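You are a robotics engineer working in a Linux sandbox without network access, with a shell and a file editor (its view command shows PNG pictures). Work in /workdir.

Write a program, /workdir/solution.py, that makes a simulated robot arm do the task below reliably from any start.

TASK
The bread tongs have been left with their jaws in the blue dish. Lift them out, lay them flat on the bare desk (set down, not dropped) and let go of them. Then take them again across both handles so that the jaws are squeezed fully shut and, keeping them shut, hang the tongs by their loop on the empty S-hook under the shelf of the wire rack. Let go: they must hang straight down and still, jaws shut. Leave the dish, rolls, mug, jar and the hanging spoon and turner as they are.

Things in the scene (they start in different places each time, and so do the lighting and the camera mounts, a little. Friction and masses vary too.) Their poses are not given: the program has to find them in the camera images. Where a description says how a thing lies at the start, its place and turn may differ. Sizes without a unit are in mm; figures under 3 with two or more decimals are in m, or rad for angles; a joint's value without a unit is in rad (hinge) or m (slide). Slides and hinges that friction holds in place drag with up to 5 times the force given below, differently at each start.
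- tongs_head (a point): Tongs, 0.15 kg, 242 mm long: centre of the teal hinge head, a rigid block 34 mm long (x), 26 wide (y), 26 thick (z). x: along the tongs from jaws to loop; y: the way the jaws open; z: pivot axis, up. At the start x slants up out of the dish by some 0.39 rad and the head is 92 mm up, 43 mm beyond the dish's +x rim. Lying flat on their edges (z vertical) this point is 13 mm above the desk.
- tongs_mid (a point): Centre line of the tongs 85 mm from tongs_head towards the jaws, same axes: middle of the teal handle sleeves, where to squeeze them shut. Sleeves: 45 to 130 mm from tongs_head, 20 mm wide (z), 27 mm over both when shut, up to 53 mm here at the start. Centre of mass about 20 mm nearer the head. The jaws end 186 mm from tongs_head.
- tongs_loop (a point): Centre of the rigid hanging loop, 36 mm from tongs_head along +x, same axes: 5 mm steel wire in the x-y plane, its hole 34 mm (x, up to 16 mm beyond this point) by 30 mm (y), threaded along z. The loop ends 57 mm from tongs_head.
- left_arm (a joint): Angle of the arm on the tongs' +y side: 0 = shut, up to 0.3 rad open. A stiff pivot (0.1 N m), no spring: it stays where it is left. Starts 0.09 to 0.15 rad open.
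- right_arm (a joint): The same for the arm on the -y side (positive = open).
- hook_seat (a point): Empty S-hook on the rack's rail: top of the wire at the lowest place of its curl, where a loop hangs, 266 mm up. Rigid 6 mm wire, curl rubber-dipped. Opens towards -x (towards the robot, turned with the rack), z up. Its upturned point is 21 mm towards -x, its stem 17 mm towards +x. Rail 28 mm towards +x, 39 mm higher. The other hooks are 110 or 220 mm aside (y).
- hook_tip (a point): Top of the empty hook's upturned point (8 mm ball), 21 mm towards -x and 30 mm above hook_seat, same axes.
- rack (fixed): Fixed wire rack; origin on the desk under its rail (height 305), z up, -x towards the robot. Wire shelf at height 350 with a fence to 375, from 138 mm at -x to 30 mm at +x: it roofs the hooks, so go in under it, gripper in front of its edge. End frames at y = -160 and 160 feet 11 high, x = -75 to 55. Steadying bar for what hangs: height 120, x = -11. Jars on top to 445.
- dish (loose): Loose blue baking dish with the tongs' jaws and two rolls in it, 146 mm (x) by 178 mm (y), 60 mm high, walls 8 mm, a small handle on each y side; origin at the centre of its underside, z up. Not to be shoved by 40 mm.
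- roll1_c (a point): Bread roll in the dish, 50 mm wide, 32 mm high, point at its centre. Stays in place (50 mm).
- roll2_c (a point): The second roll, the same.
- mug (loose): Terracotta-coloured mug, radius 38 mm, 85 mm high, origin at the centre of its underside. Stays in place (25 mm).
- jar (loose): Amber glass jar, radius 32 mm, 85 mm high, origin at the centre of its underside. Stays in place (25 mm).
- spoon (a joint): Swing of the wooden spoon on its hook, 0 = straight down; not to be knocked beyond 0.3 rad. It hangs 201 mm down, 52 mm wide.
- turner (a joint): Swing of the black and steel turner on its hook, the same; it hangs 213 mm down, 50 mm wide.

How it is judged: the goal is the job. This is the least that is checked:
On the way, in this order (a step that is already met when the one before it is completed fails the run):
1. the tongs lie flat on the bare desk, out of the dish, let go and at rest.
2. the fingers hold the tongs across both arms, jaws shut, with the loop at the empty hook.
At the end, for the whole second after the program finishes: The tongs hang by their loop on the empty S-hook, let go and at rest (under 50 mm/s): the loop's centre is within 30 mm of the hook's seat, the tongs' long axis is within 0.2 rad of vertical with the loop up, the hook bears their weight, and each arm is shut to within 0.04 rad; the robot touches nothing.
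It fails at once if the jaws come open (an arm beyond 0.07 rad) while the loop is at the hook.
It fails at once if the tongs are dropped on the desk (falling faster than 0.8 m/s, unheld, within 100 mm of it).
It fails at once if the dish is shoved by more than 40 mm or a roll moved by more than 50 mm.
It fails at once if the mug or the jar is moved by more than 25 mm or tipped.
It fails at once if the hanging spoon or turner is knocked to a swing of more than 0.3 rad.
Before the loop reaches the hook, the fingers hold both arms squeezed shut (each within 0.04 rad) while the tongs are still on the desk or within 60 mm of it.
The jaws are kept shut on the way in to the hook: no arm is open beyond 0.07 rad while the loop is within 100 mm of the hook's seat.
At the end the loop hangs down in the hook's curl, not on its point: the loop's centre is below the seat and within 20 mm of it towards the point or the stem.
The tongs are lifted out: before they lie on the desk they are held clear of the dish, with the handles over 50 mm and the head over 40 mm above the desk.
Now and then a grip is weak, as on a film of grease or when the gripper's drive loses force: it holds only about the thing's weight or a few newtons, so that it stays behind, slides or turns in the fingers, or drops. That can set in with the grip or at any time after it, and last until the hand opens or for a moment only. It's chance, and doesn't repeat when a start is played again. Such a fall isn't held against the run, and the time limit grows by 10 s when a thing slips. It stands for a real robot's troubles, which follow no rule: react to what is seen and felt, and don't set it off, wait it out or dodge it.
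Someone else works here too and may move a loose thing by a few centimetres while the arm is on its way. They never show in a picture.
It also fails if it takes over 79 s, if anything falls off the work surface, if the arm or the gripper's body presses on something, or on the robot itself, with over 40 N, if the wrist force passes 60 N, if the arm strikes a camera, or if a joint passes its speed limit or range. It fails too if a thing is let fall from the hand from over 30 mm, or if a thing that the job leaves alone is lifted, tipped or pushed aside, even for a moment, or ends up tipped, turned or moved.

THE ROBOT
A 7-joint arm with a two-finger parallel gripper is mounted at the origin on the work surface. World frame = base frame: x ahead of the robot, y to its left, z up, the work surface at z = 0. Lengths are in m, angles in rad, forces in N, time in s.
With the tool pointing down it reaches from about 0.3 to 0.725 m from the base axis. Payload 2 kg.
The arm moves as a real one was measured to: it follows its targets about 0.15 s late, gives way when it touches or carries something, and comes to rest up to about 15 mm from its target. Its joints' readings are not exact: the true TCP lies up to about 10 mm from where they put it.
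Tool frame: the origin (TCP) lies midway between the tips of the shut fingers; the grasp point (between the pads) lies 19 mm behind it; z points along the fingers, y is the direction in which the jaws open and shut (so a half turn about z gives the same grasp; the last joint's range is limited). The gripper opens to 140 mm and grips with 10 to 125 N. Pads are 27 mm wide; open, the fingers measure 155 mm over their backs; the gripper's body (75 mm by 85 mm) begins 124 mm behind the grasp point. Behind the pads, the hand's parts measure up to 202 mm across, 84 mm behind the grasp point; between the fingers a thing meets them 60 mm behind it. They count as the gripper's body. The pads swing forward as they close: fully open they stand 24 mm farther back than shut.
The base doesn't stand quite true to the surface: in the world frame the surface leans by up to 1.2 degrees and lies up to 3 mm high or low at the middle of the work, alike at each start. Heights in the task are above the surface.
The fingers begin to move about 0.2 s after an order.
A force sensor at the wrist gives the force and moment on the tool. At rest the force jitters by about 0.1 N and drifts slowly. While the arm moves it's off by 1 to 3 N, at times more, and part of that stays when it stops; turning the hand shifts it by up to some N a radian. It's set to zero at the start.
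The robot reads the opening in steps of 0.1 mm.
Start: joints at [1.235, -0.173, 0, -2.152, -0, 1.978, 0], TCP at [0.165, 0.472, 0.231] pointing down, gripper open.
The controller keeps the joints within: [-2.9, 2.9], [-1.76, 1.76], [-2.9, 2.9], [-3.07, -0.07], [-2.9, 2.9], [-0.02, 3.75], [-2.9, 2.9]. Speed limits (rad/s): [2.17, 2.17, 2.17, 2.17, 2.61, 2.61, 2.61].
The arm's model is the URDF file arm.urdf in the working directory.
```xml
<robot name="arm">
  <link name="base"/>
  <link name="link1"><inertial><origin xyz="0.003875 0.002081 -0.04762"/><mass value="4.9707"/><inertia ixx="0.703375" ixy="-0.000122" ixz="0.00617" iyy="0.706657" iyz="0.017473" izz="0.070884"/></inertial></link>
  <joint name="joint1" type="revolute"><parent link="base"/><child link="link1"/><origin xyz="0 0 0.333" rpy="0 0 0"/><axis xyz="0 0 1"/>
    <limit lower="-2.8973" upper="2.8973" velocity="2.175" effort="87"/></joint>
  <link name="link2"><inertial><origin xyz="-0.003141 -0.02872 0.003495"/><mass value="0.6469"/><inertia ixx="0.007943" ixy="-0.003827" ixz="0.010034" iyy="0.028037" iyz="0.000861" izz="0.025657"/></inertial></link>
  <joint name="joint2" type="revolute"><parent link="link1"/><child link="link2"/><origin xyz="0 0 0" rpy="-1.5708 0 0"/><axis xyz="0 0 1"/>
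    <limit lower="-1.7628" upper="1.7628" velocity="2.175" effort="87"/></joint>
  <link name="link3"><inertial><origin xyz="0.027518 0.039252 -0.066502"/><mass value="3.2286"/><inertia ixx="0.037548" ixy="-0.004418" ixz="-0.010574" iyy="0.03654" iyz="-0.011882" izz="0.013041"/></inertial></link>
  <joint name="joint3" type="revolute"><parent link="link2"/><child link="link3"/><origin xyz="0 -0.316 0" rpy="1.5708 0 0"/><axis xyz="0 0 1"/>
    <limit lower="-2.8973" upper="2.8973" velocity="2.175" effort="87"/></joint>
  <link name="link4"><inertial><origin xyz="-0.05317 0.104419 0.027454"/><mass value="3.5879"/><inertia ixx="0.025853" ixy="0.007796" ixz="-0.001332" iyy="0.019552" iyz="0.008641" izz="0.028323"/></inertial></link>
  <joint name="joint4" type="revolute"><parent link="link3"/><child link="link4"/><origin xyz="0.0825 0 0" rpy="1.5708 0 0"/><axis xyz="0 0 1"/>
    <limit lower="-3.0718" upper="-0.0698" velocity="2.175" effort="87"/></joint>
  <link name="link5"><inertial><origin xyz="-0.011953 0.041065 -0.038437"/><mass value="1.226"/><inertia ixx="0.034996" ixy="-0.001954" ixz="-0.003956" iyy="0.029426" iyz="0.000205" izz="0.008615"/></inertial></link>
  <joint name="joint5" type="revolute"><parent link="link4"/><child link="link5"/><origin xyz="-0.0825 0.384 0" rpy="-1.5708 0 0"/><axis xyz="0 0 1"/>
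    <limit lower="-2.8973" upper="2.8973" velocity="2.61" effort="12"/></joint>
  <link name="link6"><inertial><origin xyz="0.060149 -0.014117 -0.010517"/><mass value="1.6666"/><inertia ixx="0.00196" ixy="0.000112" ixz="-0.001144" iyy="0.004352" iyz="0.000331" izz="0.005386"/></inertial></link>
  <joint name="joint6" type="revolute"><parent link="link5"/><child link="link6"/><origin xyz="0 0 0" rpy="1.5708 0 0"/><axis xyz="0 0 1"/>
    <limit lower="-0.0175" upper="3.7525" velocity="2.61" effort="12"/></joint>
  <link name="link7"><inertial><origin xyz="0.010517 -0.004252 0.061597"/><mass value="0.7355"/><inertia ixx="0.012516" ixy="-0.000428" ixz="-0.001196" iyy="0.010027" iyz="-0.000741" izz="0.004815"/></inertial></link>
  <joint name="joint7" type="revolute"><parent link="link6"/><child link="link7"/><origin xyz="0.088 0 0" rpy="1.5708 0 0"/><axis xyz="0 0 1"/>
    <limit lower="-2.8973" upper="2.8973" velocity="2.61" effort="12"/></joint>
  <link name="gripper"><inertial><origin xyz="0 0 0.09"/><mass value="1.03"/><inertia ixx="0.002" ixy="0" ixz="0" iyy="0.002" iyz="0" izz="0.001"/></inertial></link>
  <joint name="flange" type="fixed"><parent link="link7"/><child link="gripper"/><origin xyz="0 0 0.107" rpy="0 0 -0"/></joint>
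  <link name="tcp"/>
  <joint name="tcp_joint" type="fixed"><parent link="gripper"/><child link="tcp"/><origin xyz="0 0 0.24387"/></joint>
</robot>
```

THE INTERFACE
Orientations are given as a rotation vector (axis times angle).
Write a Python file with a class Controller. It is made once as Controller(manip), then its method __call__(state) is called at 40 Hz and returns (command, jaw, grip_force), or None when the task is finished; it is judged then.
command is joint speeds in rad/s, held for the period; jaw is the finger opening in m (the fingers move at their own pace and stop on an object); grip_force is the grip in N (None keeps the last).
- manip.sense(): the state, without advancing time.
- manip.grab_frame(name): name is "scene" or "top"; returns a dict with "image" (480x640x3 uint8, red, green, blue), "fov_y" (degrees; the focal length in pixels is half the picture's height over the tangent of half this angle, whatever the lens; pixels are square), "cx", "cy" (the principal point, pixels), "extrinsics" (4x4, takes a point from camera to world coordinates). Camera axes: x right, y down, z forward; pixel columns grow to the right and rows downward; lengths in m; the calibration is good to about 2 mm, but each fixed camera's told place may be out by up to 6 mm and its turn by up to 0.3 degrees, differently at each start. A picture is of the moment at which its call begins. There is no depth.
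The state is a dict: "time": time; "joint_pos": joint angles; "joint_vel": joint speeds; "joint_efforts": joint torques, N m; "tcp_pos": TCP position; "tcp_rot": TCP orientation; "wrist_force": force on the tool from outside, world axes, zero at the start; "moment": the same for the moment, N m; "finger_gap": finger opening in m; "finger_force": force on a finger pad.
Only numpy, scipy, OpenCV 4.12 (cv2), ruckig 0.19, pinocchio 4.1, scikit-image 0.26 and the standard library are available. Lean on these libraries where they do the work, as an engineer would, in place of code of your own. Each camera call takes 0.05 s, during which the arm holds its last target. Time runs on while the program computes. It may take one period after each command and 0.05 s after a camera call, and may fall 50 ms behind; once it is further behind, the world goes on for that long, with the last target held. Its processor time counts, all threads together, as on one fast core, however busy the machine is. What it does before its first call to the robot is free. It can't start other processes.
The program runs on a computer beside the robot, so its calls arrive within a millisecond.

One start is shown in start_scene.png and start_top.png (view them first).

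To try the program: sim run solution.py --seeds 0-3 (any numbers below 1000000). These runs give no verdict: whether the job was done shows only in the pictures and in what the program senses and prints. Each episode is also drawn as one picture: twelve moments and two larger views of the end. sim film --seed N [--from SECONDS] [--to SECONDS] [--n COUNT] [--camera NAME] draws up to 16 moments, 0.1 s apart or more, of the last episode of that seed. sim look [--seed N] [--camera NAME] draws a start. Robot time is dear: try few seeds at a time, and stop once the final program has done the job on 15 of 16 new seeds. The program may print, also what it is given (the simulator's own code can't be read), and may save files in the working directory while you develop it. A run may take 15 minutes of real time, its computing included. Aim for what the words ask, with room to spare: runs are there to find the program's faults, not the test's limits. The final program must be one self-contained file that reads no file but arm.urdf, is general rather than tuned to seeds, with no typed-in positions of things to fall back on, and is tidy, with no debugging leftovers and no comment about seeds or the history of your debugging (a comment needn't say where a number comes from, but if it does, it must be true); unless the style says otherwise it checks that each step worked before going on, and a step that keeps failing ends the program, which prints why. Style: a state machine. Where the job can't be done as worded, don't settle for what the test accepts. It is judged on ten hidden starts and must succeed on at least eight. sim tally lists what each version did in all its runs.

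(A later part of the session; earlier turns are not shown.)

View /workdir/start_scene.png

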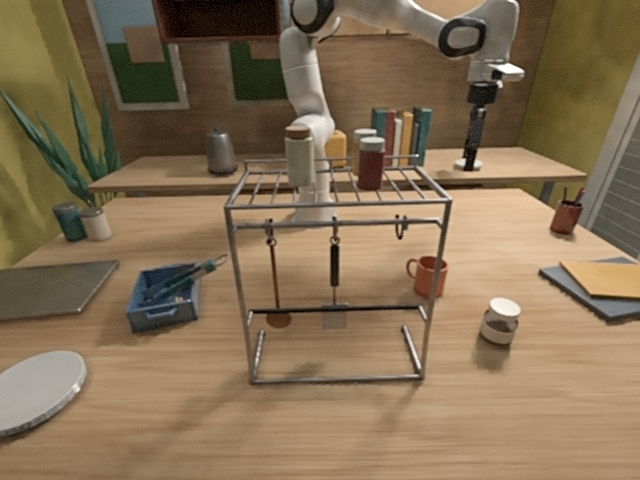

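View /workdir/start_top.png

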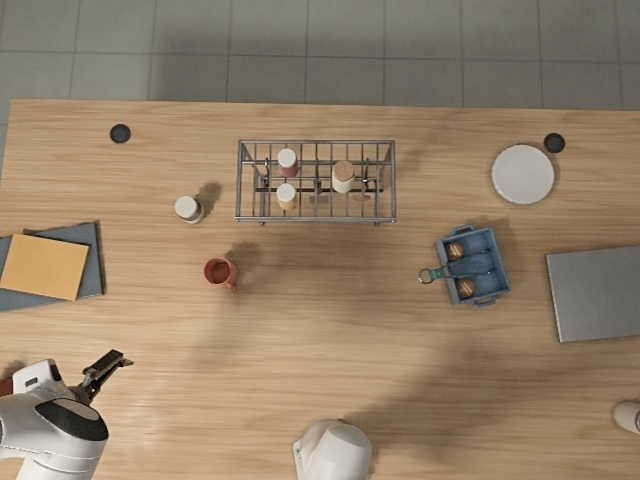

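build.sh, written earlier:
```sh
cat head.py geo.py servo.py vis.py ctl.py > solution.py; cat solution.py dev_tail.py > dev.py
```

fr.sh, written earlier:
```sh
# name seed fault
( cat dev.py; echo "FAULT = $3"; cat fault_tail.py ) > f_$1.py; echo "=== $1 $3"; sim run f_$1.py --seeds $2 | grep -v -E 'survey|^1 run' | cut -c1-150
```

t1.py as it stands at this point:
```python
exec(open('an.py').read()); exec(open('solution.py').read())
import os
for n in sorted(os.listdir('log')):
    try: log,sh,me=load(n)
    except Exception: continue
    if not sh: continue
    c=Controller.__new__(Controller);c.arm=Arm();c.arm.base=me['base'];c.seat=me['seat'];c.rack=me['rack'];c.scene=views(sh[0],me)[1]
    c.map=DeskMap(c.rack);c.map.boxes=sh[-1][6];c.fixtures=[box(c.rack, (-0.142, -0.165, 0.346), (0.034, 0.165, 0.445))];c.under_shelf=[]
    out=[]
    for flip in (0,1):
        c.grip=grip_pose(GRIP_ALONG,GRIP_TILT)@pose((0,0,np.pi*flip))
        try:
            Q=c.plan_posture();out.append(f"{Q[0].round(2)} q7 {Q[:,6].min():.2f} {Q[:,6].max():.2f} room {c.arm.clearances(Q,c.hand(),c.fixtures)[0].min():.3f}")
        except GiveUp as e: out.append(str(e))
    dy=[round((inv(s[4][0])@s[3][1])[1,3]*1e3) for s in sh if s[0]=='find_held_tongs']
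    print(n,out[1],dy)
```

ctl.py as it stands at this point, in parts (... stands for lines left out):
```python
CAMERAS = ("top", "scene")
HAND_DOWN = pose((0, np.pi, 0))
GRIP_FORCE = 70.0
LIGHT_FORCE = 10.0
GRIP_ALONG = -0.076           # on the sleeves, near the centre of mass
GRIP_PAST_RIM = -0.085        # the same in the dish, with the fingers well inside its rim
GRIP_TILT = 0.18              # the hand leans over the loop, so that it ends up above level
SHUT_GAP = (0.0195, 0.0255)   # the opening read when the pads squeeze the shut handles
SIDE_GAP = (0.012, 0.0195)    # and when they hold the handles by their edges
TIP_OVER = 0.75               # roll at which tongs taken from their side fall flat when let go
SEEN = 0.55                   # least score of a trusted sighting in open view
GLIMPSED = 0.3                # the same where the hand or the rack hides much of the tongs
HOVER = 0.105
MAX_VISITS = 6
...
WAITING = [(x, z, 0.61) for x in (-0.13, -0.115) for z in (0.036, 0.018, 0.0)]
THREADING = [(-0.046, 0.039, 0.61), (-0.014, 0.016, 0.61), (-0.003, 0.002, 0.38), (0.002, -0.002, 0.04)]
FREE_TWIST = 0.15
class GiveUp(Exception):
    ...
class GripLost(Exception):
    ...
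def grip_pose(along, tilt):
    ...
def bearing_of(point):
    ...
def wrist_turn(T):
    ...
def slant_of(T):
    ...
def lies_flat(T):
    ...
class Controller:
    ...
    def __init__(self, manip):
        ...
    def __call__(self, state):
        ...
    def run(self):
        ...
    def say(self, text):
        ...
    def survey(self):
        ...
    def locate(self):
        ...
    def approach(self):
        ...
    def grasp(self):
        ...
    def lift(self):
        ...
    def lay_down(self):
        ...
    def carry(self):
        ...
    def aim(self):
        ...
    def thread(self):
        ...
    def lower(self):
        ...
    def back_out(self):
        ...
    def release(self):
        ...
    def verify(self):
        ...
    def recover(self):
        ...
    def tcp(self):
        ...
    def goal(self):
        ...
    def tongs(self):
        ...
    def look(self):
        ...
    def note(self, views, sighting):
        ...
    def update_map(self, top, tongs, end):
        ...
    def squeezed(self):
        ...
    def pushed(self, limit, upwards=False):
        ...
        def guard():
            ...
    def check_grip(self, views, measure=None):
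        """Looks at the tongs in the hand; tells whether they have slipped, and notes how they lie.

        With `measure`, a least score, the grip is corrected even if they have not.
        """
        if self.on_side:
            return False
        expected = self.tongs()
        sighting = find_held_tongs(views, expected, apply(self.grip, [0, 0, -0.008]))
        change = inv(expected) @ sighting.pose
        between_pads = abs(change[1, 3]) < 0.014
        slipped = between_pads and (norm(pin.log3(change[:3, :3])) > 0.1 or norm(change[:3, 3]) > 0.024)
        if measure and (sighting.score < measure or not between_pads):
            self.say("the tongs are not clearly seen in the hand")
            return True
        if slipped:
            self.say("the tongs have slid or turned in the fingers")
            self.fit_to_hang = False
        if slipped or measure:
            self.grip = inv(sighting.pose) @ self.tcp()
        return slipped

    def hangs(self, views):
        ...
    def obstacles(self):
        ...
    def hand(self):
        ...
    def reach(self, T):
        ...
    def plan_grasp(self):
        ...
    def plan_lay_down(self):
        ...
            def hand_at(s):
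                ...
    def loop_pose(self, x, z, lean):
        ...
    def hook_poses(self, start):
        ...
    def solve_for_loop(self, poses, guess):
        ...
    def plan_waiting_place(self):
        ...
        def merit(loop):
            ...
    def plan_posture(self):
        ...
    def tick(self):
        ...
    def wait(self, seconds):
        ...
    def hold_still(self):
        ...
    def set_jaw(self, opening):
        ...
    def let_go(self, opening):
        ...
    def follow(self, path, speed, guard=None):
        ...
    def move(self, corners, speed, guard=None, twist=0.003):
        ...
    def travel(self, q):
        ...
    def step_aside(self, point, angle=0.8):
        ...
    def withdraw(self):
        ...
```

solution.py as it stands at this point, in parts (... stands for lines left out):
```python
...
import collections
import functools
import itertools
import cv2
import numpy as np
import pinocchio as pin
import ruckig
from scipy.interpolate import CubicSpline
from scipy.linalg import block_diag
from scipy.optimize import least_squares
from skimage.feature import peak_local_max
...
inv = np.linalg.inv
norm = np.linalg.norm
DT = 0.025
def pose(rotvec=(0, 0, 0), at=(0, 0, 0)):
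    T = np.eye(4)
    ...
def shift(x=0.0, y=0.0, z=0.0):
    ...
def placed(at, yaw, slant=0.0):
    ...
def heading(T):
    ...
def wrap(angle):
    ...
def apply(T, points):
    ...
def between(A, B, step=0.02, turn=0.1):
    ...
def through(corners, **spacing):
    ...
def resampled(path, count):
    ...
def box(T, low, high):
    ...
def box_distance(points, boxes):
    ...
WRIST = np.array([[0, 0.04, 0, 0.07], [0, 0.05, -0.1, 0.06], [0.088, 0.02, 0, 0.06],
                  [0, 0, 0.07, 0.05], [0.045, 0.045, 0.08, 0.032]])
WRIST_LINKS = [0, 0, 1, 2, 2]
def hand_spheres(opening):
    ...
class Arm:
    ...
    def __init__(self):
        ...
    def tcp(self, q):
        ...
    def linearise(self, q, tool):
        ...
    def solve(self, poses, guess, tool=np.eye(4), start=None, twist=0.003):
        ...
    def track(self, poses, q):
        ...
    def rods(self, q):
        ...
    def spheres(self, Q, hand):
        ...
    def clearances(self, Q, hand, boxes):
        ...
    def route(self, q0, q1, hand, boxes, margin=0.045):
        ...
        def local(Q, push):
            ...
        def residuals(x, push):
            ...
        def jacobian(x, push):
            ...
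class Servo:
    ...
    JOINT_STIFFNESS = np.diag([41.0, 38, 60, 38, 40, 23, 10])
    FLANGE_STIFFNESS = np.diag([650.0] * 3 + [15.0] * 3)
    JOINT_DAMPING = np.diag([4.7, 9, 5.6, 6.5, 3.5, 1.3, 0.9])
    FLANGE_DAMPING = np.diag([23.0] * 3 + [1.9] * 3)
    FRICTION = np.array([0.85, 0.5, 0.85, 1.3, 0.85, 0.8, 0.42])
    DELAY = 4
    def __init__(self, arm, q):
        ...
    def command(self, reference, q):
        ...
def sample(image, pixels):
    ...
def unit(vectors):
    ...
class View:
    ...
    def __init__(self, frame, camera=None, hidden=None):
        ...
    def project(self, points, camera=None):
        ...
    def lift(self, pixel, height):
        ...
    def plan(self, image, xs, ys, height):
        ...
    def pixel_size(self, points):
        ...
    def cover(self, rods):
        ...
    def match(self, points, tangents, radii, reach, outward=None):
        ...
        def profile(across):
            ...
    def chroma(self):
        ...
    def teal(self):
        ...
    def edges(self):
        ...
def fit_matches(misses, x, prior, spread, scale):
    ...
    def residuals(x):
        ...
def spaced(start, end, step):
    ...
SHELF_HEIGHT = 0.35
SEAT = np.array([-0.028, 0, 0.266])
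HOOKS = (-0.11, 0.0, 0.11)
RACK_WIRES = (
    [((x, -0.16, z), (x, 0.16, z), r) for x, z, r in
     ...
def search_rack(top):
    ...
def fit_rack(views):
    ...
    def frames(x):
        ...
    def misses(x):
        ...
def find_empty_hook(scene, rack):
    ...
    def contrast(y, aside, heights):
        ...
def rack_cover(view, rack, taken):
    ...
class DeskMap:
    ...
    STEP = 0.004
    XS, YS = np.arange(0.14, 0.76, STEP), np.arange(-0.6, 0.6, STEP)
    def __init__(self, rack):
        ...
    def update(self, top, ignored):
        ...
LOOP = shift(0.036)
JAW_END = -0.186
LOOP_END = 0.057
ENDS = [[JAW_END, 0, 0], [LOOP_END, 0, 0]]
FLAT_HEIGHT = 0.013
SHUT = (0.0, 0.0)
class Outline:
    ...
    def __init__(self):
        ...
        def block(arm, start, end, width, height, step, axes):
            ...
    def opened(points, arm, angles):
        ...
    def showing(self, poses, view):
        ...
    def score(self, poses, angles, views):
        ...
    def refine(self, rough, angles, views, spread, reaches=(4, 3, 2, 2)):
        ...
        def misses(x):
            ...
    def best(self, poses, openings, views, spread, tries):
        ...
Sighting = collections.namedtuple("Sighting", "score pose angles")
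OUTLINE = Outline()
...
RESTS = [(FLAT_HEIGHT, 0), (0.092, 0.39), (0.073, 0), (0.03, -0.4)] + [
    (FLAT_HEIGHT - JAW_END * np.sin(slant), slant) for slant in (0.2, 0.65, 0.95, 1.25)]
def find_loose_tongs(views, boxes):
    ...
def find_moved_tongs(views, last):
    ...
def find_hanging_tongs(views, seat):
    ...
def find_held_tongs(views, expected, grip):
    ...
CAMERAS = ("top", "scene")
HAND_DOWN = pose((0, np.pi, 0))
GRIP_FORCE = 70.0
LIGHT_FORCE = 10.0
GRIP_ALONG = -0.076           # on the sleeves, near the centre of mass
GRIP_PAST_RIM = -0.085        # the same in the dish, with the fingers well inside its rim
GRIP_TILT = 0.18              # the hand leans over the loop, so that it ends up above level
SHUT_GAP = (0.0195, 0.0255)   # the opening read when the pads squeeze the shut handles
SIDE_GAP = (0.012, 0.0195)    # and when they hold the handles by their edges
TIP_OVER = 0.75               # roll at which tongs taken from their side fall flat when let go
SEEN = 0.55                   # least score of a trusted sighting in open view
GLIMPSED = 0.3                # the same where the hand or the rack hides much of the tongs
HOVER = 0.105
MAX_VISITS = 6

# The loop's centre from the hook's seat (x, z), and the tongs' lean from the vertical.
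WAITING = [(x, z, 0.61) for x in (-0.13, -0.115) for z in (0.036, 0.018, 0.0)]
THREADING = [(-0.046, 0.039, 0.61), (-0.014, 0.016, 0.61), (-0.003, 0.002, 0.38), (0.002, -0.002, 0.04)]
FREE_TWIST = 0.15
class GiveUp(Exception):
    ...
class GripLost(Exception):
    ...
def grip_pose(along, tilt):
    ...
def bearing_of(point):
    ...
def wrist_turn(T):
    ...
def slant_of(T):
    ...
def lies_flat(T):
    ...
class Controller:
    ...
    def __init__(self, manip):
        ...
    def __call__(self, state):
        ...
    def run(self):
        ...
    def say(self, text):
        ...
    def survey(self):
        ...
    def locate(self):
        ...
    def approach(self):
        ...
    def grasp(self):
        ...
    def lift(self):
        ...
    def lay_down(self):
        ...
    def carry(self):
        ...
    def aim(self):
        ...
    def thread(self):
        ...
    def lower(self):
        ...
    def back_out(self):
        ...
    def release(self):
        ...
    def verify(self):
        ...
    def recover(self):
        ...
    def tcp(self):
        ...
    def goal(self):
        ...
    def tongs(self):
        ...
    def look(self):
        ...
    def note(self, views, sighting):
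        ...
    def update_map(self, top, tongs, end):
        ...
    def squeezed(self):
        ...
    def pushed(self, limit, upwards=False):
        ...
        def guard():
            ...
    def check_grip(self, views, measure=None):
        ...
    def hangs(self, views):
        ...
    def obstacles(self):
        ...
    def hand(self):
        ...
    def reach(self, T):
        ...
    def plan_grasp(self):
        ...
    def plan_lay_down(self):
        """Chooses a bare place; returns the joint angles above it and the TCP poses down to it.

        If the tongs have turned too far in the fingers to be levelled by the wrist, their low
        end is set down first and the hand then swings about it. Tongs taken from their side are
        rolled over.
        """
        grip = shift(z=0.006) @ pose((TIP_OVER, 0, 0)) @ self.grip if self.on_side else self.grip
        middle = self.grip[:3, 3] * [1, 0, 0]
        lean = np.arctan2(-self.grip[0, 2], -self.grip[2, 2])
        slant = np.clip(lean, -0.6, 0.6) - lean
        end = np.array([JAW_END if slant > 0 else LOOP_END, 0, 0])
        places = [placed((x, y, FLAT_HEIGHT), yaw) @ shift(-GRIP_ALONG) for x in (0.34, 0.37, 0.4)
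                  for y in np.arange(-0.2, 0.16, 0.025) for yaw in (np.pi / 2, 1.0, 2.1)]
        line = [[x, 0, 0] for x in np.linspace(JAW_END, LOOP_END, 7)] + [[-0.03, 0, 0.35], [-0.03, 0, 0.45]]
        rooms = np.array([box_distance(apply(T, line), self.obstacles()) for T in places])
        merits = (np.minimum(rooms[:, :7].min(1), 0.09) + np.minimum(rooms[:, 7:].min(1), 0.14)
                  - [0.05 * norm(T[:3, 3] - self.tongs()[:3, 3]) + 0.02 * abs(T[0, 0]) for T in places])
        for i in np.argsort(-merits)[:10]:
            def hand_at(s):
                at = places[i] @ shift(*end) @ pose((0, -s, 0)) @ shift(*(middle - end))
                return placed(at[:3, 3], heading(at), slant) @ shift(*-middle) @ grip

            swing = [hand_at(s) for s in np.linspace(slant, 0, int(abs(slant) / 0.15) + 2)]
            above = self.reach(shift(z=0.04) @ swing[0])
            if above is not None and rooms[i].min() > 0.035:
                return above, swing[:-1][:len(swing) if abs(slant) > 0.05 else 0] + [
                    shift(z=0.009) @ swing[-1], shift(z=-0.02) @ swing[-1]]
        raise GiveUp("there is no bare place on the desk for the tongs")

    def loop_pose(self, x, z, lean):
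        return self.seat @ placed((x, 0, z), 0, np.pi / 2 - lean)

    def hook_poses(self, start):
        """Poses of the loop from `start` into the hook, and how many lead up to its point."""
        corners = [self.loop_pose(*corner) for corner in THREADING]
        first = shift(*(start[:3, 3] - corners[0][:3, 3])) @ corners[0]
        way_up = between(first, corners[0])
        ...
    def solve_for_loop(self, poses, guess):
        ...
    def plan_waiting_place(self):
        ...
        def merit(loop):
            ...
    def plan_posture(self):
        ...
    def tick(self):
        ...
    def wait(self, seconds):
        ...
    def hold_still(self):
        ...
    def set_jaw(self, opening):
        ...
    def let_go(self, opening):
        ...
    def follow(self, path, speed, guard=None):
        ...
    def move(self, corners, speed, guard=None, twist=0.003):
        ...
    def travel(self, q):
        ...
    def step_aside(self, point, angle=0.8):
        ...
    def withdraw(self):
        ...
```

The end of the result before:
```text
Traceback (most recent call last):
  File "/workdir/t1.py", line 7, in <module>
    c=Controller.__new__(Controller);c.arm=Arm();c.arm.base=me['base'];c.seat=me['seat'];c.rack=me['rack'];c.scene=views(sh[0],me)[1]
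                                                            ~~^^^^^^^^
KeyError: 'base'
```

```bash
cd /workdir && sed -i "s/if not sh: continue/if not sh or 'base' not in me or len(sh[0])<7: continue/" t1.py && python t1.py
```

```text
r604_181 [-0.09 -0.54  0.42 -2.71 -2.55  3.34  2.74] q7 2.63 2.78 room 0.021 [-4, -1, 3, 2, -3, -3]
r611_147 [-0.2  -0.64  0.46 -2.76 -2.51  3.38  2.76] q7 2.62 2.77 room 0.021 [-3, 4, 2, -4, -5]
r621_130 [-0.3  -0.63  0.55 -2.74 -2.45  3.38  2.76] q7 2.60 2.77 room 0.021 [-3, -1, -1, -4]
r622_28 [-0.3  -0.6   0.15 -2.75 -2.66  3.38  2.67] q7 2.63 2.78 room 0.021 [-7, 0, -1, 1, -4]
r624_91 [-0.22 -0.55  0.4  -2.72 -2.55  3.33  2.73] q7 2.63 2.78 room 0.021 [-3, 3, 3, -4, -4]
r632_-111 [ 0.32 -0.57 -0.47 -2.67  2.52  3.4  -2.75] q7 -2.77 -2.62 room 0.021 [-3, 2, 4, 1, -6]
r641_90 [-0.44 -0.52  0.7  -2.63 -2.42  3.35  2.76] q7 2.60 2.77 room 0.021 [0, 4, 6, -3, -4]
r643_-94 [ 0.11 -0.46 -0.2  -2.68  2.67  3.3  -2.73] q7 -2.78 -2.66 room 0.021 [1, 6, 6, -1, -5]
r646_42 [-0.21 -0.48  0.3  -2.63 -2.66  3.37  2.75] q7 2.66 2.78 room 0.021 [0, 7, 5, 4, -7]
r647_139 [-0.07 -0.42  0.23 -2.64 -2.67  3.29  2.74] q7 2.66 2.77 room 0.021 [-1, 4, 5, -4, -16, 17, 1, 4, -3, -4]
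r649_67 [-0.33 -0.48  0.49 -2.61 -2.54  3.37  2.75] q7 2.63 2.77 room 0.021 [-3, 1, 0, -2]
r654_-64 [ 0.32 -0.44 -0.5  -2.62  2.55  3.31 -2.76] q7 -2.77 -2.64 room 0.021 [-1, 5, 5, 3, -5]
r657_-110 [ 0.57 -0.49 -0.85 -2.57  2.34  3.35 -2.73] q7 -2.77 -2.54 room 0.021 [-4, 0, 0, 2, -6]
r660_128 [-0.22 -0.41  0.39 -2.61 -2.61  3.3   2.76] q7 2.64 2.77 room 0.021 [-1, 4, 4, -2, 3, 7, 0, -3]
r665_15 [-0.13 -0.39  0.16 -2.62 -2.71  3.29  2.73] q7 2.68 2.77 room 0.021 [3, 8, 10, -1, -5]
r669_45 [-0.3  -0.37  0.43 -2.59 -2.62  3.29  2.76] q7 2.65 2.77 room 0.021 [2, 6, 7, -3, -6]
r671_50 [-0.56 -0.49  0.57 -2.65 -2.46  3.32  2.71] q7 2.54 2.77 room 0.021 [1, 5, 8, -1, -4]
r673_-51 [ 0.42 -0.43 -0.4  -2.63  2.61  3.31 -2.76] q7 -2.77 -2.62 room 0.021 [-3, 5, 4, 4, -5]
r681_208 [-0.09 -0.25  0.38 -2.49 -2.6   3.27  2.66] q7 2.51 2.76 room 0.021 [-3, 4, 4, 1]
r693_18 [-0.29 -0.3   0.36 -2.54 -2.68  3.27  2.76] q7 2.67 2.77 room 0.021 [-4, 2, 0, 1, -3]
```

```bash
cd /workdir && python - <<'E'
s=open('ctl.py').read()
def R(a,b):
    global s
    assert s.count(a)==1,a
    s=s.replace(a,b)
R("""        between_pads = abs(change[1, 3]) < 0.014
        slipped = between_pads and (norm(pin.log3(change[:3, :3])) > 0.1 or norm(change[:3, 3]) > 0.024)
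        if measure and (sighting.score < measure or not between_pads):
""","""        if not measure and abs(change[1, 3]) > 0.013:
            return False    # a false fit: the pads do not let the tongs move sideways
        slipped = norm(pin.log3(change[:3, :3])) > 0.1 or norm(change[:3, 3]) > 0.024
        if measure and sighting.score < measure:
""")
open('ctl.py','w').write(s)
E
sh build.sh; sh fr.sh b 46 "('thread',1,.9,.15,.031)"; sh fr.sh a 49 "('carry',1,2.2,.3,.04)"; sh fr.sh c 50 "('aim',1,0,.3,.04)"
```

```text
=== b ('thread',1,.9,.15,.031)
seed 46: ran (37.76 s, 3.23 s of it while the program computed)
  peaks (forces smoothed over 0.04 s; joint_speed as a share of its limit): {'wrist_N': 9.49, 'joint_speed': 0.68}
      0.0 s  locate   [gap 140.0 ff 0]
             loose 0.85 [ 0.417 -0.305  0.091] h1.52 s0.39 r-0.01 [0.135 0.111] 
             log/r649_67
      3.6 s  grasp   [gap 79.2 ff 0]
      6.6 s  lift   [gap 23.4 ff 68]
             held 0.60 [ 0.419 -0.3    0.171] h1.51 s0.40 r0.01 [-0.001 -0.001] [ 2.303 -3.157 -2.498] [ 0.     0.001 -0.009]
      7.5 s  lay_down   [gap 23.4 ff 68]
             held 0.66 [ 0.373 -0.044  0.054] h1.55 s0.00 r-0.00 [-0.    -0.001] [0.865 0.602 1.145] [-0.     0.001 -0.019]
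     14.2 s  locate   [gap 60.0 ff 0]
             loose 0.82 [ 0.358 -0.047  0.012] h1.62 s0.00 r0.00 [0. 0.] 
     16.0 s  grasp   [gap 62.0 ff 0]
     18.8 s  lift   [gap 23.2 ff 70]
             held 0.74 [ 0.353 -0.044  0.089] h1.61 s0.00 r0.00 [-0.001 -0.002] [ 2.241  0.807 -3.545] [ 0.    -0.    -0.016]
     19.8 s  carry   [gap 23.2 ff 70]
     22.7 s  aim   [gap 23.2 ff 70]
             held 0.95 [0.514 0.12  0.251] h0.07 s0.96 r0.02 [-0.001 -0.002] [-3.075 -2.802  0.294] [-0.     0.    -0.025]
     23.0 s  thread   [gap 23.2 ff 70]
             24.52 finger force 1.0 gap 0.0272
     24.8 s  recover   [gap 2.5 ff 0]
     24.8 s  the tongs slipped out of the fingers   [gap 2.5 ff 0]
             24.77 finger force 0.0 gap 0.0025
     25.9 s  verify   [gap 60.0 ff 0]
             hanging 0.28 [0.65  0.069 0.215] h0.11 s1.51 r0.06 [-0.003 -0.001] [  0.877  -0.218 -14.693]
     26.1 s  the tongs do not hang on the hook   [gap 60.0 ff 0]
     29.0 s  locate   [gap 60.0 ff 0]
             loose 0.97 [0.612 0.082 0.021] h1.68 s0.04 r1.00 [-0. -0.] 
     31.3 s  grasp   [gap 62.0 ff 0]
     34.0 s  lift   [gap 16.9 ff 70]
     36.3 s  lay_down   [gap 16.9 ff 70]
             route room -0.085
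     36.3 s  stopped: there is no free way for the arm   [gap 16.9 ff 70]
             shifts [3. 0. 0.]
seed 46 drawn, picture: /workdir/pics/film_73_46.png
=== a ('carry',1,2.2,.3,.04)
seed 49: ran (65.23 s, 5.3 s of it while the program computed)
  peaks (forces smoothed over 0.04 s; joint_speed as a share of its limit): {'wrist_N': 7.67, 'joint_speed': 0.69}
      0.0 s  locate   [gap 140.0 ff 0]
             loose 0.95 [ 0.434 -0.346  0.09 ] h1.61 s0.40 r-0.00 [0.132 0.122] 
             log/r633_81
      3.7 s  grasp   [gap 79.8 ff 0]
      6.8 s  lift   [gap 23.5 ff 68]
             held 0.86 [ 0.432 -0.341  0.167] h1.59 s0.41 r0.01 [ 0.001 -0.   ] [ 0.662  0.409 -2.678] [-0.001  0.    -0.018]
      7.7 s  lay_down   [gap 23.5 ff 68]
             held 0.64 [ 0.399 -0.071  0.057] h1.56 s0.00 r-0.01 [-0.001 -0.002] [0.328 3.943 2.46 ] [ 0.     0.001 -0.012]
     14.3 s  locate   [gap 60.0 ff 0]
             loose 0.77 [ 0.384 -0.076  0.013] h1.65 s0.00 r0.00 [-0. -0.] 
     16.2 s  grasp   [gap 62.0 ff 0]
     18.9 s  lift   [gap 23.1 ff 70]
             held 0.69 [ 0.376 -0.072  0.09 ] h1.62 s0.00 r0.00 [-0.001 -0.002] [ 3.081  2.664 -2.344] [-0.    -0.    -0.025]
     19.9 s  carry   [gap 23.1 ff 70]
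     22.6 s  aim   [gap 27.1 ff 1]
             22.61 finger force 1.5 gap 0.0271
             held 0.44 [0.449 0.058 0.181] h0.11 s1.47 r-0.00 [0.001 0.001] [-78.527  -1.93   27.501] [ 0.    -0.513 -0.002]
     23.0 s  the tongs are not clearly seen in the hand   [gap 23.9 ff 0]
     23.0 s  lay_down   [gap 23.9 ff 0]
     23.4 s  recover   [gap 0.0 ff 0]
     23.4 s  the tongs slipped out of the fingers   [gap 0.0 ff 0]
             23.37 finger force 0.0 gap 0.0000
     27.1 s  locate   [gap 60.0 ff 0]
             loose 0.72 [0.546 0.118 0.013] h0.14 s-0.00 r0.00 [0. 0.] 
     29.5 s  grasp   [gap 62.0 ff 0]
     32.3 s  lift   [gap 23.1 ff 69]
             held 0.72 [0.512 0.114 0.111] h0.12 s-0.00 r0.00 [ 0.001 -0.   ] [-3.325 -0.261 -3.87 ] [ 0.001  0.001 -0.022]
     34.1 s  lay_down   [gap 23.1 ff 69]
             held 0.59 [0.368 0.131 0.057] h1.57 s0.00 r-0.00 [-0. -0.] [5.071 1.366 3.864] [-0. -0. -0.]
     41.6 s  locate   [gap 60.0 ff 0]
             loose 0.86 [0.362 0.132 0.013] h1.54 s0.00 r0.00 [0. 0.] 
     45.5 s  grasp   [gap 62.0 ff 0]
     48.3 s  lift   [gap 23.1 ff 70]
             held 0.55 [0.354 0.133 0.09 ] h1.52 s-0.00 r0.00 [-0.    -0.001] [ 1.03   4.034 -2.308] [-0.    0.   -0.02]
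     49.2 s  carry   [gap 23.1 ff 70]
     52.3 s  aim   [gap 23.1 ff 70]
             held 0.94 [0.495 0.065 0.236] h0.10 s0.96 r0.02 [-0.002 -0.004] [-2.187 -1.08   3.486] [-0.     0.    -0.032]
     52.6 s  thread   [gap 23.1 ff 70]
     57.6 s  lower   [gap 23.1 ff 70]
             held 0.70 [0.631 0.078 0.224] h-0.06 s1.53 r-0.01 [-0.002 -0.001] [-3.876 -3.54   3.632] [-0.001  0.     0.011]
     59.8 s  release   [gap 23.1 ff 70] loop [ -0.287   0.14  -17.361]
     62.1 s  verify   [gap 60.0 ff 0]
             hanging 0.83 [0.634 0.081 0.213] h-0.09 s1.55 r0.01 [-0.011 -0.003] [  0.84   -0.767 -17.47 ]
             hanging 0.86 [0.635 0.081 0.213] h-0.08 s1.55 r0.01 [-0.011 -0.008] [  1.318  -1.053 -17.21 ]
     63.8 s  done: the tongs hang on the hook   [gap 60.0 ff 0]
             shifts [0. 0.]
seed 49 drawn, picture: /workdir/pics/film_74_49.png
=== c ('aim',1,0,.3,.04)
seed 50: ran (64.98 s, 4.95 s of it while the program computed)
  peaks (forces smoothed over 0.04 s; joint_speed as a share of its limit): {'wrist_N': 7.77, 'joint_speed': 0.64}
      0.0 s  locate   [gap 140.0 ff 0]
             loose 0.95 [ 0.43  -0.262  0.089] h1.71 s0.39 r-0.00 [0.143 0.099] 
             log/r649_-48
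      3.4 s  grasp   [gap 78.9 ff 0]
      6.2 s  lift   [gap 23.1 ff 69]
             held 0.82 [ 0.428 -0.257  0.167] h1.68 s0.40 r0.00 [-0.001 -0.001] [ 1.883 -0.275 -2.609] [-0.001  0.    -0.005]
      7.2 s  lay_down   [gap 23.1 ff 68]
             held 0.57 [0.367 0.002 0.055] h1.56 s0.00 r-0.00 [-0.001 -0.001] [-0.644  6.237  0.437] [-0.    -0.    -0.005]
     13.7 s  locate   [gap 60.0 ff 0]
             loose 0.90 [0.358 0.    0.013] h1.64 s0.00 r0.00 [-0. -0.] 
     15.6 s  grasp   [gap 62.0 ff 0]
     18.3 s  lift   [gap 23.0 ff 70]
             held 0.57 [0.351 0.003 0.093] h1.62 s0.00 r0.00 [-0.002 -0.003] [ 1.81   2.657 -0.421] [-0.    -0.    -0.023]
     19.3 s  carry   [gap 23.0 ff 70]
     22.4 s  aim   [gap 23.0 ff 70]
             22.60 finger force 2.7 gap 0.0270
             held 0.52 [ 0.498 -0.101  0.252] h-0.06 s0.96 r0.03 [-0.    -0.002] [-12.987   5.36   16.275] [ 0.    -0.    -0.034]
     22.7 s  the tongs are not clearly seen in the hand   [gap 40.0 ff 0]
     22.7 s  lay_down   [gap 40.0 ff 0]
     23.1 s  recover   [gap 0.0 ff 0]
     23.1 s  the tongs slipped out of the fingers   [gap 0.0 ff 0]
             23.14 finger force 0.0 gap 0.0000
     26.8 s  locate   [gap 60.0 ff 0]
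             loose 0.87 [ 0.567 -0.087  0.013] h-0.18 s0.00 r-0.00 [-0. -0.] 
     29.0 s  grasp   [gap 62.0 ff 0]
     31.7 s  lift   [gap 22.9 ff 68]
             held 0.70 [ 0.54  -0.088  0.112] h-0.20 s-0.00 r-0.00 [-0.    -0.001] [-0.832  1.27  -1.274] [-0.001  0.    -0.017]
     33.5 s  lay_down   [gap 22.9 ff 68]
             held 0.72 [0.364 0.011 0.058] h1.57 s0.00 r-0.00 [-0.001 -0.001] [9.57  4.445 3.986] [-0. -0. -0.]
     40.9 s  locate   [gap 60.0 ff 0]
             loose 0.91 [0.362 0.01  0.013] h1.59 s0.00 r0.00 [-0. -0.] 
     44.5 s  grasp   [gap 62.0 ff 0]
     47.3 s  lift   [gap 23.0 ff 70]
             held 0.64 [0.347 0.013 0.088] h1.60 s-0.00 r0.00 [-0.002 -0.001] [ 2.647 12.261 -5.282] [-0.     0.001  0.011]
     48.3 s  carry   [gap 23.0 ff 70]
     51.5 s  aim   [gap 23.0 ff 70]
             held 0.90 [ 0.513 -0.107  0.254] h-0.06 s0.95 r0.02 [-0.001 -0.003] [-2.807  0.606  4.371] [ 0.     0.001 -0.026]
     51.9 s  thread   [gap 23.0 ff 70]
     57.2 s  lower   [gap 23.0 ff 70]
             held 0.75 [ 0.649 -0.054  0.228] h0.12 s1.53 r0.01 [-0.002 -0.002] [ 0.716 -6.794  1.731] [-0.     0.    -0.013]
     59.6 s  release   [gap 23.0 ff 70] loop [  0.144  -0.214 -15.065]
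     61.9 s  verify   [gap 60.0 ff 0]
             hanging 0.96 [ 0.649 -0.048  0.214] h0.10 s1.56 r-0.01 [-0.011 -0.005] [ -0.027   0.462 -16.439]
             hanging 0.95 [ 0.649 -0.048  0.213] h0.11 s1.56 r-0.01 [-0.011 -0.006] [ -0.529   0.347 -16.788]
     63.6 s  done: the tongs hang on the hook   [gap 60.0 ff 0]
             shifts [0. 0. 0.]
seed 50 drawn, picture: /workdir/pics/film_75_50.png
```

```bash
cd /workdir && python - <<'E'
s=open('ctl.py').read()
def R(a,b):
    global s
    assert s.count(a)==1,a
    s=s.replace(a,b)
a=s.index("        grip = shift(z=0.006) @ pose((TIP_OVER");b=s.index("    def loop_pose")
s=s[:a]+'''        grip = shift(z=0.006) @ pose((TIP_OVER, 0, 0)) @ self.grip if self.on_side else self.grip
        middle = self.grip[:3, 3] * [1, 0, 0]
        lean = np.arctan2(-self.grip[0, 2], -self.grip[2, 2])
        slant = np.clip(lean, -0.6, 0.6) - lean
        end = np.array([JAW_END if slant > 0 else LOOP_END, 0, 0])
        slants = np.linspace(slant, 0, int(abs(slant) / 0.15) + 2) if abs(slant) > 0.05 else [0]

        def hand_at(place, s):
            at = apply(place @ shift(*end) @ pose((0, -s, 0)), middle - end)
            return placed(at, heading(place), slant) @ shift(*-middle) @ grip

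        hand, obstacles = self.hand(), self.obstacles()
        for place in self.bare_places((-0.5, 0, 0.5, 2.6, np.pi, 3.7) if self.on_side else (np.pi / 2, 1.0, 2.1)):
            *swing, down = [hand_at(place, s) for s in slants]
            above = self.reach(shift(z=0.04) @ hand_at(place, slant))
            if above is not None and self.arm.clearances([above], hand, obstacles)[0].min() > 0.015:
                return above, swing + [shift(z=0.009) @ down, shift(z=-0.02) @ down]
        raise GiveUp("there is no bare place on the desk for the tongs")

    def bare_places(self, yaws):
        """Poses for the tongs on the desk, those with most room round them and the hand first."""
        places = [placed((x, y, FLAT_HEIGHT), yaw) @ shift(-GRIP_ALONG)
                  for x in (0.34, 0.37, 0.4) for y in np.arange(-0.2, 0.16, 0.025) for yaw in yaws]
        line = [[x, 0, 0] for x in np.linspace(JAW_END, LOOP_END, 7)] + [[-0.03, 0, 0.35], [-0.03, 0, 0.45]]
        obstacles, here = self.obstacles(), self.tongs()[:3, 3]
        rooms = np.array([box_distance(apply(T, line), obstacles) for T in places])
        merits = (np.minimum(rooms[:, :7].min(1), 0.09) + np.minimum(rooms[:, 7:].min(1), 0.14)
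                  - [0.05 * norm(T[:3, 3] - here) + 0.02 * abs(T[0, 0]) for T in places])
        return [places[i] for i in np.argsort(-merits)[:60] if rooms[i].min() > 0.035]

'''+s[b:]
R("TIP_OVER = 0.75  ","TIP_OVER = 0.7   ")
open('ctl.py','w').write(s)
E
sh build.sh; cat > t2.py <<'E'
exec(open('an.py').read()); exec(open('solution.py').read())
import time
log,sh,me=load('r649_67')
c=Controller.__new__(Controller);c.arm=Arm();c.arm.base=me['base'];c.seat=me['seat'];c.rack=me['rack']
c.map=DeskMap(c.rack);c.map.boxes=sh[-1][6];c.fixtures=[box(c.rack, (-0.142, -0.165, 0.346), (0.034, 0.165, 0.445)),box(np.eye(4), (-0.1, -0.08, 0), (0.07, 0.08, 0.41))];c.under_shelf=[box(c.rack, (-0.045, -0.165, 0.05), (0.06, 0.165, 0.35))]
l=log[-2];c.state=l;c.grip=l['grip'];c.on_side=True;c.reference=l['ref']
print(c.grip,c.tongs(),l['ref'],[(inv(F)[:3,3],h) for F,h in c.map.boxes])
print(c.arm.clearances([c.reference],c.hand(),c.obstacles())[0].round(3))
t=time.time();q,w=c.plan_lay_down();print(q,w[-1],time.time()-t)
print(c.arm.route(c.reference,q,c.hand(),c.obstacles())[1])
E
python t2.py
```

```text
[[ 0.969  0.     0.247 -0.076]
 [ 0.    -1.     0.     0.   ]
 [ 0.247  0.    -0.969 -0.006]
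 [ 0.     0.     0.     1.   ]] [[ 0.988 -0.151 -0.04   0.538]
 [ 0.151  0.989 -0.006  0.085]
 [ 0.04   0.     0.999  0.122]
 [ 0.     0.     0.     1.   ]] [ 0.134 -0.326  0.025 -2.744  0.023  2.698 -0.013] [(array([ 0.404, -0.58 , -0.007]), array([0.038, 0.112, 0.092])), (array([ 0.404, -0.412, -0.02 ]), array([0.08 , 0.108, 0.08 ])), (array([ 0.386,  0.294, -0.007]), array([0.038, 0.038, 0.092])), (array([ 0.56 ,  0.398, -0.007]), array([0.038, 0.038, 0.092])), (array([ 0.706, -0.512, -0.007]), array([0.088, 0.05 , 0.092]))]
[[0.139 0.105 0.115 0.098 0.062 0.12  0.092 0.089 0.113 0.142 0.157 0.127 0.113 0.142 0.148 0.117 0.036 0.073 0.101 0.1   0.098 0.096]]
[-0.383 -0.028 -0.008 -2.618  0.711  2.04  -1.305] [[ 0.927  0.367 -0.082  0.338]
 [ 0.325 -0.671  0.666  0.053]
 [ 0.189 -0.644 -0.741 -0.006]
 [ 0.     0.     0.     1.   ]] 0.012469291687011719
0.035963647601476814
```

```bash
cd /workdir && sh fr.sh b 46 "('thread',1,.9,.15,.031)" | tail -n +18; sh fr.sh d 48 "('thread',1,1,.4,.05)" | tail -n +18
```

```text
     22.7 s  aim   [gap 23.2 ff 69]
             held 0.95 [0.515 0.12  0.251] h0.07 s0.96 r0.02 [-0.001 -0.002] [-2.799 -2.705  0.214] [-0.     0.    -0.024]
     23.0 s  thread   [gap 23.2 ff 69]
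             24.65 finger force 1.0 gap 0.0272
     24.9 s  recover   [gap 2.5 ff 0]
     24.9 s  the tongs slipped out of the fingers   [gap 2.5 ff 0]
             24.90 finger force 0.0 gap 0.0025
     26.1 s  verify   [gap 60.0 ff 0]
             hanging 0.26 [0.643 0.064 0.215] h0.20 s1.43 r-0.01 [-0.003 -0.007] [ -1.867  -1.815 -15.209]
     26.2 s  the tongs do not hang on the hook   [gap 60.0 ff 0]
     29.2 s  locate   [gap 60.0 ff 0]
             loose 0.98 [0.621 0.046 0.023] h1.69 s0.05 r1.00 [-0. -0.] 
     31.6 s  grasp   [gap 62.0 ff 0]
     34.4 s  lift   [gap 16.9 ff 70]
     36.8 s  lay_down   [gap 16.9 ff 70]
     43.1 s  locate   [gap 42.0 ff 0]
             loose 1.02 [0.406 0.075 0.021] h1.95 s0.04 r1.00 [-0. -0.] 
     45.3 s  grasp   [gap 62.0 ff 0]
     48.1 s  lift   [gap 16.8 ff 69]
     49.0 s  lay_down   [gap 16.8 ff 69]
     55.9 s  locate   [gap 42.0 ff 0]
             loose 0.99 [0.414 0.074 0.016] h1.11 s0.02 r1.00 [-0. -0.] 
     60.1 s  grasp   [gap 62.0 ff 0]
     62.9 s  lift   [gap 17.0 ff 69]
     63.8 s  lay_down   [gap 17.0 ff 69]
     70.6 s  locate   [gap 42.0 ff 0]
             loose 0.99 [0.41  0.07  0.017] h1.00 s0.02 r1.00 [-0. -0.] 
     72.5 s  grasp   [gap 62.0 ff 0]
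     75.2 s  lift   [gap 17.0 ff 69]
     76.2 s  lay_down   [gap 17.0 ff 69]
seed 46 drawn, picture: /workdir/pics/film_76_46.png
     22.4 s  aim   [gap 23.0 ff 69]
             held 0.94 [0.473 0.128 0.234] h0.05 s0.95 r0.01 [-0.001 -0.002] [ 2.58  -3.229 -2.788] [ 0.     0.    -0.008]
     22.7 s  thread   [gap 23.0 ff 69]
             24.42 finger force 14.4 gap 0.0272
     25.0 s  recover   [gap 2.6 ff 0]
     25.0 s  the tongs slipped out of the fingers   [gap 2.6 ff 0]
             24.99 finger force 0.0 gap 0.0026
     26.1 s  verify   [gap 60.0 ff 0]
             hanging 0.21 [0.613 0.135 0.213] h0.03 s1.47 r0.06 [0.039 0.041] [ -4.674   1.783 -16.842]
     26.3 s  the tongs do not hang on the hook   [gap 60.0 ff 0]
     29.3 s  locate   [gap 60.0 ff 0]
             loose 0.76 [0.511 0.28  0.013] h1.45 s-0.00 r0.00 [0. 0.] 
     33.3 s  grasp   [gap 62.0 ff 0]
     36.1 s  lift   [gap 23.2 ff 69]
             held 0.68 [0.509 0.279 0.091] h1.43 s-0.00 r0.01 [-0.001 -0.002] [ 1.237 -1.134 -0.264] [ 0.    -0.    -0.015]
     37.0 s  carry   [gap 23.2 ff 69]
             route room -0.019
     37.0 s  stopped: there is no free way for the arm   [gap 23.2 ff 69]
             shifts [1. 2. 0.]
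seed 48 drawn, picture: /workdir/pics/film_77_48.png
```

```bash
cd /workdir && sim film --seed 46 --from 39.6 --to 42.6 --n 16 --camera top; python - <<'E'
exec(open('an.py').read())
trace('r649_67',39,43,4)
E
ls -t log | head -2
```

```text
picture: /workdir/pics/part_1_46.png
39.00 lay_down  [437.8  77.7  36.3] [-0.5 -1.   1.6] [-0.4 -0.9 -1. ] [-1.83 -0.11  0.02] 16.9 69.8
39.10 lay_down  [438.1  78.2  28.1] [-0.2 -0.5 -1.2] [ 0.1 -0.1 -1.5] [-1.91 -0.13  0.04] 16.9 69.8
39.20 lay_down  [437.9  78.6  24.9] [-0.4 -0.1 -3.1] [ 0.5 -0.3 -2.2] [-1.9  -0.17 -0.02] 16.9 69.8
39.30 lay_down  [438.1  78.5  25.2] [-0.2 -0.2 -2.8] [ 0.8  0.2 -1.4] [-1.77 -0.2  -0.05] 16.9 69.8
39.40 lay_down  [438.5  78.3  25.8] [ 0.3 -0.4 -2. ] [ 0.6 -0.4 -1.2] [-1.81 -0.15  0.  ] 16.9 69.8
39.50 lay_down  [438.6  78.3  25.8] [ 0.3 -0.4 -1.1] [ 0.5 -0.2 -1.2] [-1.77 -0.15 -0.  ] 16.9 69.8
39.60 lay_down  [438.6  78.3  25.9] [ 0.3 -0.4  0.4] [ 0.   0.2 -2. ] [-1.79 -0.11  0.04] 16.9 69.8
39.70 lay_down  [438.8  78.4  26.1] [ 0.5 -0.3  2.1] [ 0.2  0.1 -1.2] [-1.78 -0.13  0.03] 16.9 69.8
39.80 lay_down  [439.2  78.3  25.7] [ 0.9 -0.4  3.2] [ 0.6 -0.4 -1.1] [-1.77 -0.14  0.01] 16.9 69.8
39.90 lay_down  [439.2  78.2  23.8] [ 0.9 -0.4  2.8] [ 0.2  0.1 -0.8] [-1.77 -0.13  0.  ] 16.9 69.8
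40.00 lay_down  [438.7  78.5  20.8] [ 0.4 -0.2  1.3] [ 0.5 -0.4 -0.9] [-1.8  -0.15  0.03] 16.9 69.8
40.10 lay_down  [338.6  28.3  14.7] [ 0.2 -0.1 -0.1] [-1.2 -2.7  7.1] [-0.54  0.62  0.48] 16.9 76.6
40.20 lay_down  [338.7  28.2  14.9] [ 0.4 -0.2  0. ] [-2.  -1.5  4.8] [-0.77  0.73  0.58] 16.9 75.1
40.30 lay_down  [338.7  28.2  14.9] [ 0.4 -0.2  0. ] [-2.1 -1.5  4.6] [-0.78  0.7   0.57] 16.9 75.0
40.40 lay_down  [338.7  28.2  14.9] [ 0.4 -0.2  0. ] [-2.  -1.4  4.5] [-0.79  0.69  0.57] 16.9 75.0
40.50 lay_down  [337.6  29.8  15.9] [-0.8  1.4  1. ] [-1.7 -0.2 16.7] [2.17 1.07 0.51] 26.5 9.6
40.60 lay_down  [334.9  35.4  21.5] [-3.4  7.   6.7] [-1.6  2.   3.7] [-0.31  0.56  0.42] 41.9 1.4
40.70 lay_down  [335.   35.   21.3] [-3.4  6.6  6.4] [-0.9  3.5  5.2] [0.6  0.47 0.22] 41.9 2.7
40.80 lay_down  [335.1  34.9  21.2] [-3.3  6.5  6.3] [-1.6  4.4  5.7] [0.9  0.61 0.3 ] 41.9 2.9
40.90 lay_down  [335.1  34.8  21.1] [-3.2  6.4  6.2] [-1.7  4.9  6.8] [1.29 0.71 0.33] 41.9 3.3
41.00 lay_down  [335.3  34.6  21.2] [-3.1  6.7  4.3] [-2.   5.4  4.6] [0.94 0.73 0.42] 41.9 2.6
41.10 lay_down  [337.6  28.8  23.7] [-1.   2.7 -2.7] [-0.6 -0.4 -1.9] [-1.5  -0.08  0.07] 42.0 0.0
41.20 lay_down  [343.4  15.8  33.3] [  4.3  -6.7 -10.1] [ 1.3 -0.6 -0.5] [-1.71 -0.16 -0.03] 42.0 0.0
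41.30 lay_down  [345.   11.   53.5] [ 5.4 -7.8 -8.1] [-0.7 -2.  -0.2] [-1.53 -0.11 -0.01] 42.0 0.0
41.40 lay_down  [343.6  11.7  73.8] [ 3.8 -4.4 -1. ] [0.2 1.1 1.5] [-1.32 -0.09  0.  ] 42.0 0.0
41.50 lay_down  [342.6  13.2  84. ] [ 2.6 -1.9  4.6] [0.4 0.2 2.7] [-1.23 -0.07  0.02] 42.0 0.0
41.60 lay_down  [340.9  14.3  83.6] [ 0.9 -0.8  4. ] [ 0.8 -0.9  0.4] [-1.4  -0.09  0.01] 42.0 0.0
41.70 lay_down  [336.6  16.9  79.6] [-2.6  0.2 -0. ] [ 0.4 -1.9 -1.1] [-1.58 -0.07  0.04] 42.0 0.0
41.80 lay_down  [332.4  23.2  75.9] [-3.2 -1.3 -3.6] [-0.1 -2.9 -1.4] [-1.7  -0.08  0.08] 42.0 0.0
41.90 lay_down  [327.9  37.3  75.5] [-0.6 -2.1 -4.4] [-1.4 -4.1  1.6] [-1.69 -0.27  0.04] 42.0 0.0
42.00 lay_down  [321.   58.9  78.5] [ 2.8 -0.9 -2.7] [ 4.7 -3.2 -1.1] [-1.49 -0.52 -0.04] 42.0 0.0
42.10 lay_down  [310.5  84.7  84. ] [ 4.2  1.6 -0.8] [ 1.2 -1.1  0.9] [-1.13 -0.73 -0.09] 42.0 0.0
42.20 lay_down  [297.2 110.   90.8] [2.5 3.6 0.5] [2.1 0.6 0.3] [-0.72 -0.79 -0.09] 42.0 0.0
42.30 lay_down  [282.9 131.5  97.9] [-0.6  2.6  0.8] [1.3 0.5 0.3] [-0.53 -0.74 -0.06] 42.0 0.0
42.40 lay_down  [270.1 150.7 105.2] [-2.2 -0.4  0.5] [0.7 1.1 1. ] [-0.42 -0.71 -0.01] 42.0 0.0
42.50 lay_down  [259.5 171.1 113.6] [-1.7 -2.2  0.4] [ 2.4 -1.9  1.3] [-0.3  -0.67  0.  ] 42.0 0.0
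42.60 lay_down  [249.4 194.4 123.8] [-1.  -1.2  0.5] [ 1.4  1.6 -1.6] [-0.05 -0.56 -0.01] 42.0 0.0
42.70 lay_down  [239.3 218.  135.5] [-1.7  1.1  0.4] [-1.7  0.1  0.5] [ 0.21 -0.3  -0.02] 42.0 0.0
42.80 lay_down  [231.  236.3 146.6] [-3.2  2.   0.2] [-1.4  0.5  0.8] [ 0.26 -0.07  0.  ] 42.0 0.0
42.90 lay_down  [226.7 246.8 154.9] [-3.1  0.5 -0.1] [-1.7  0.8  1.8] [0.19 0.03 0.02] 42.0 0.0
43.00 lay_down  [226.2 250.7 159.2] [-1.5 -1.2 -0.1] [-0.9 -0.3  1.2] [ 0.11 -0.01  0.  ] 42.0 0.0
r621_130
r649_67
```

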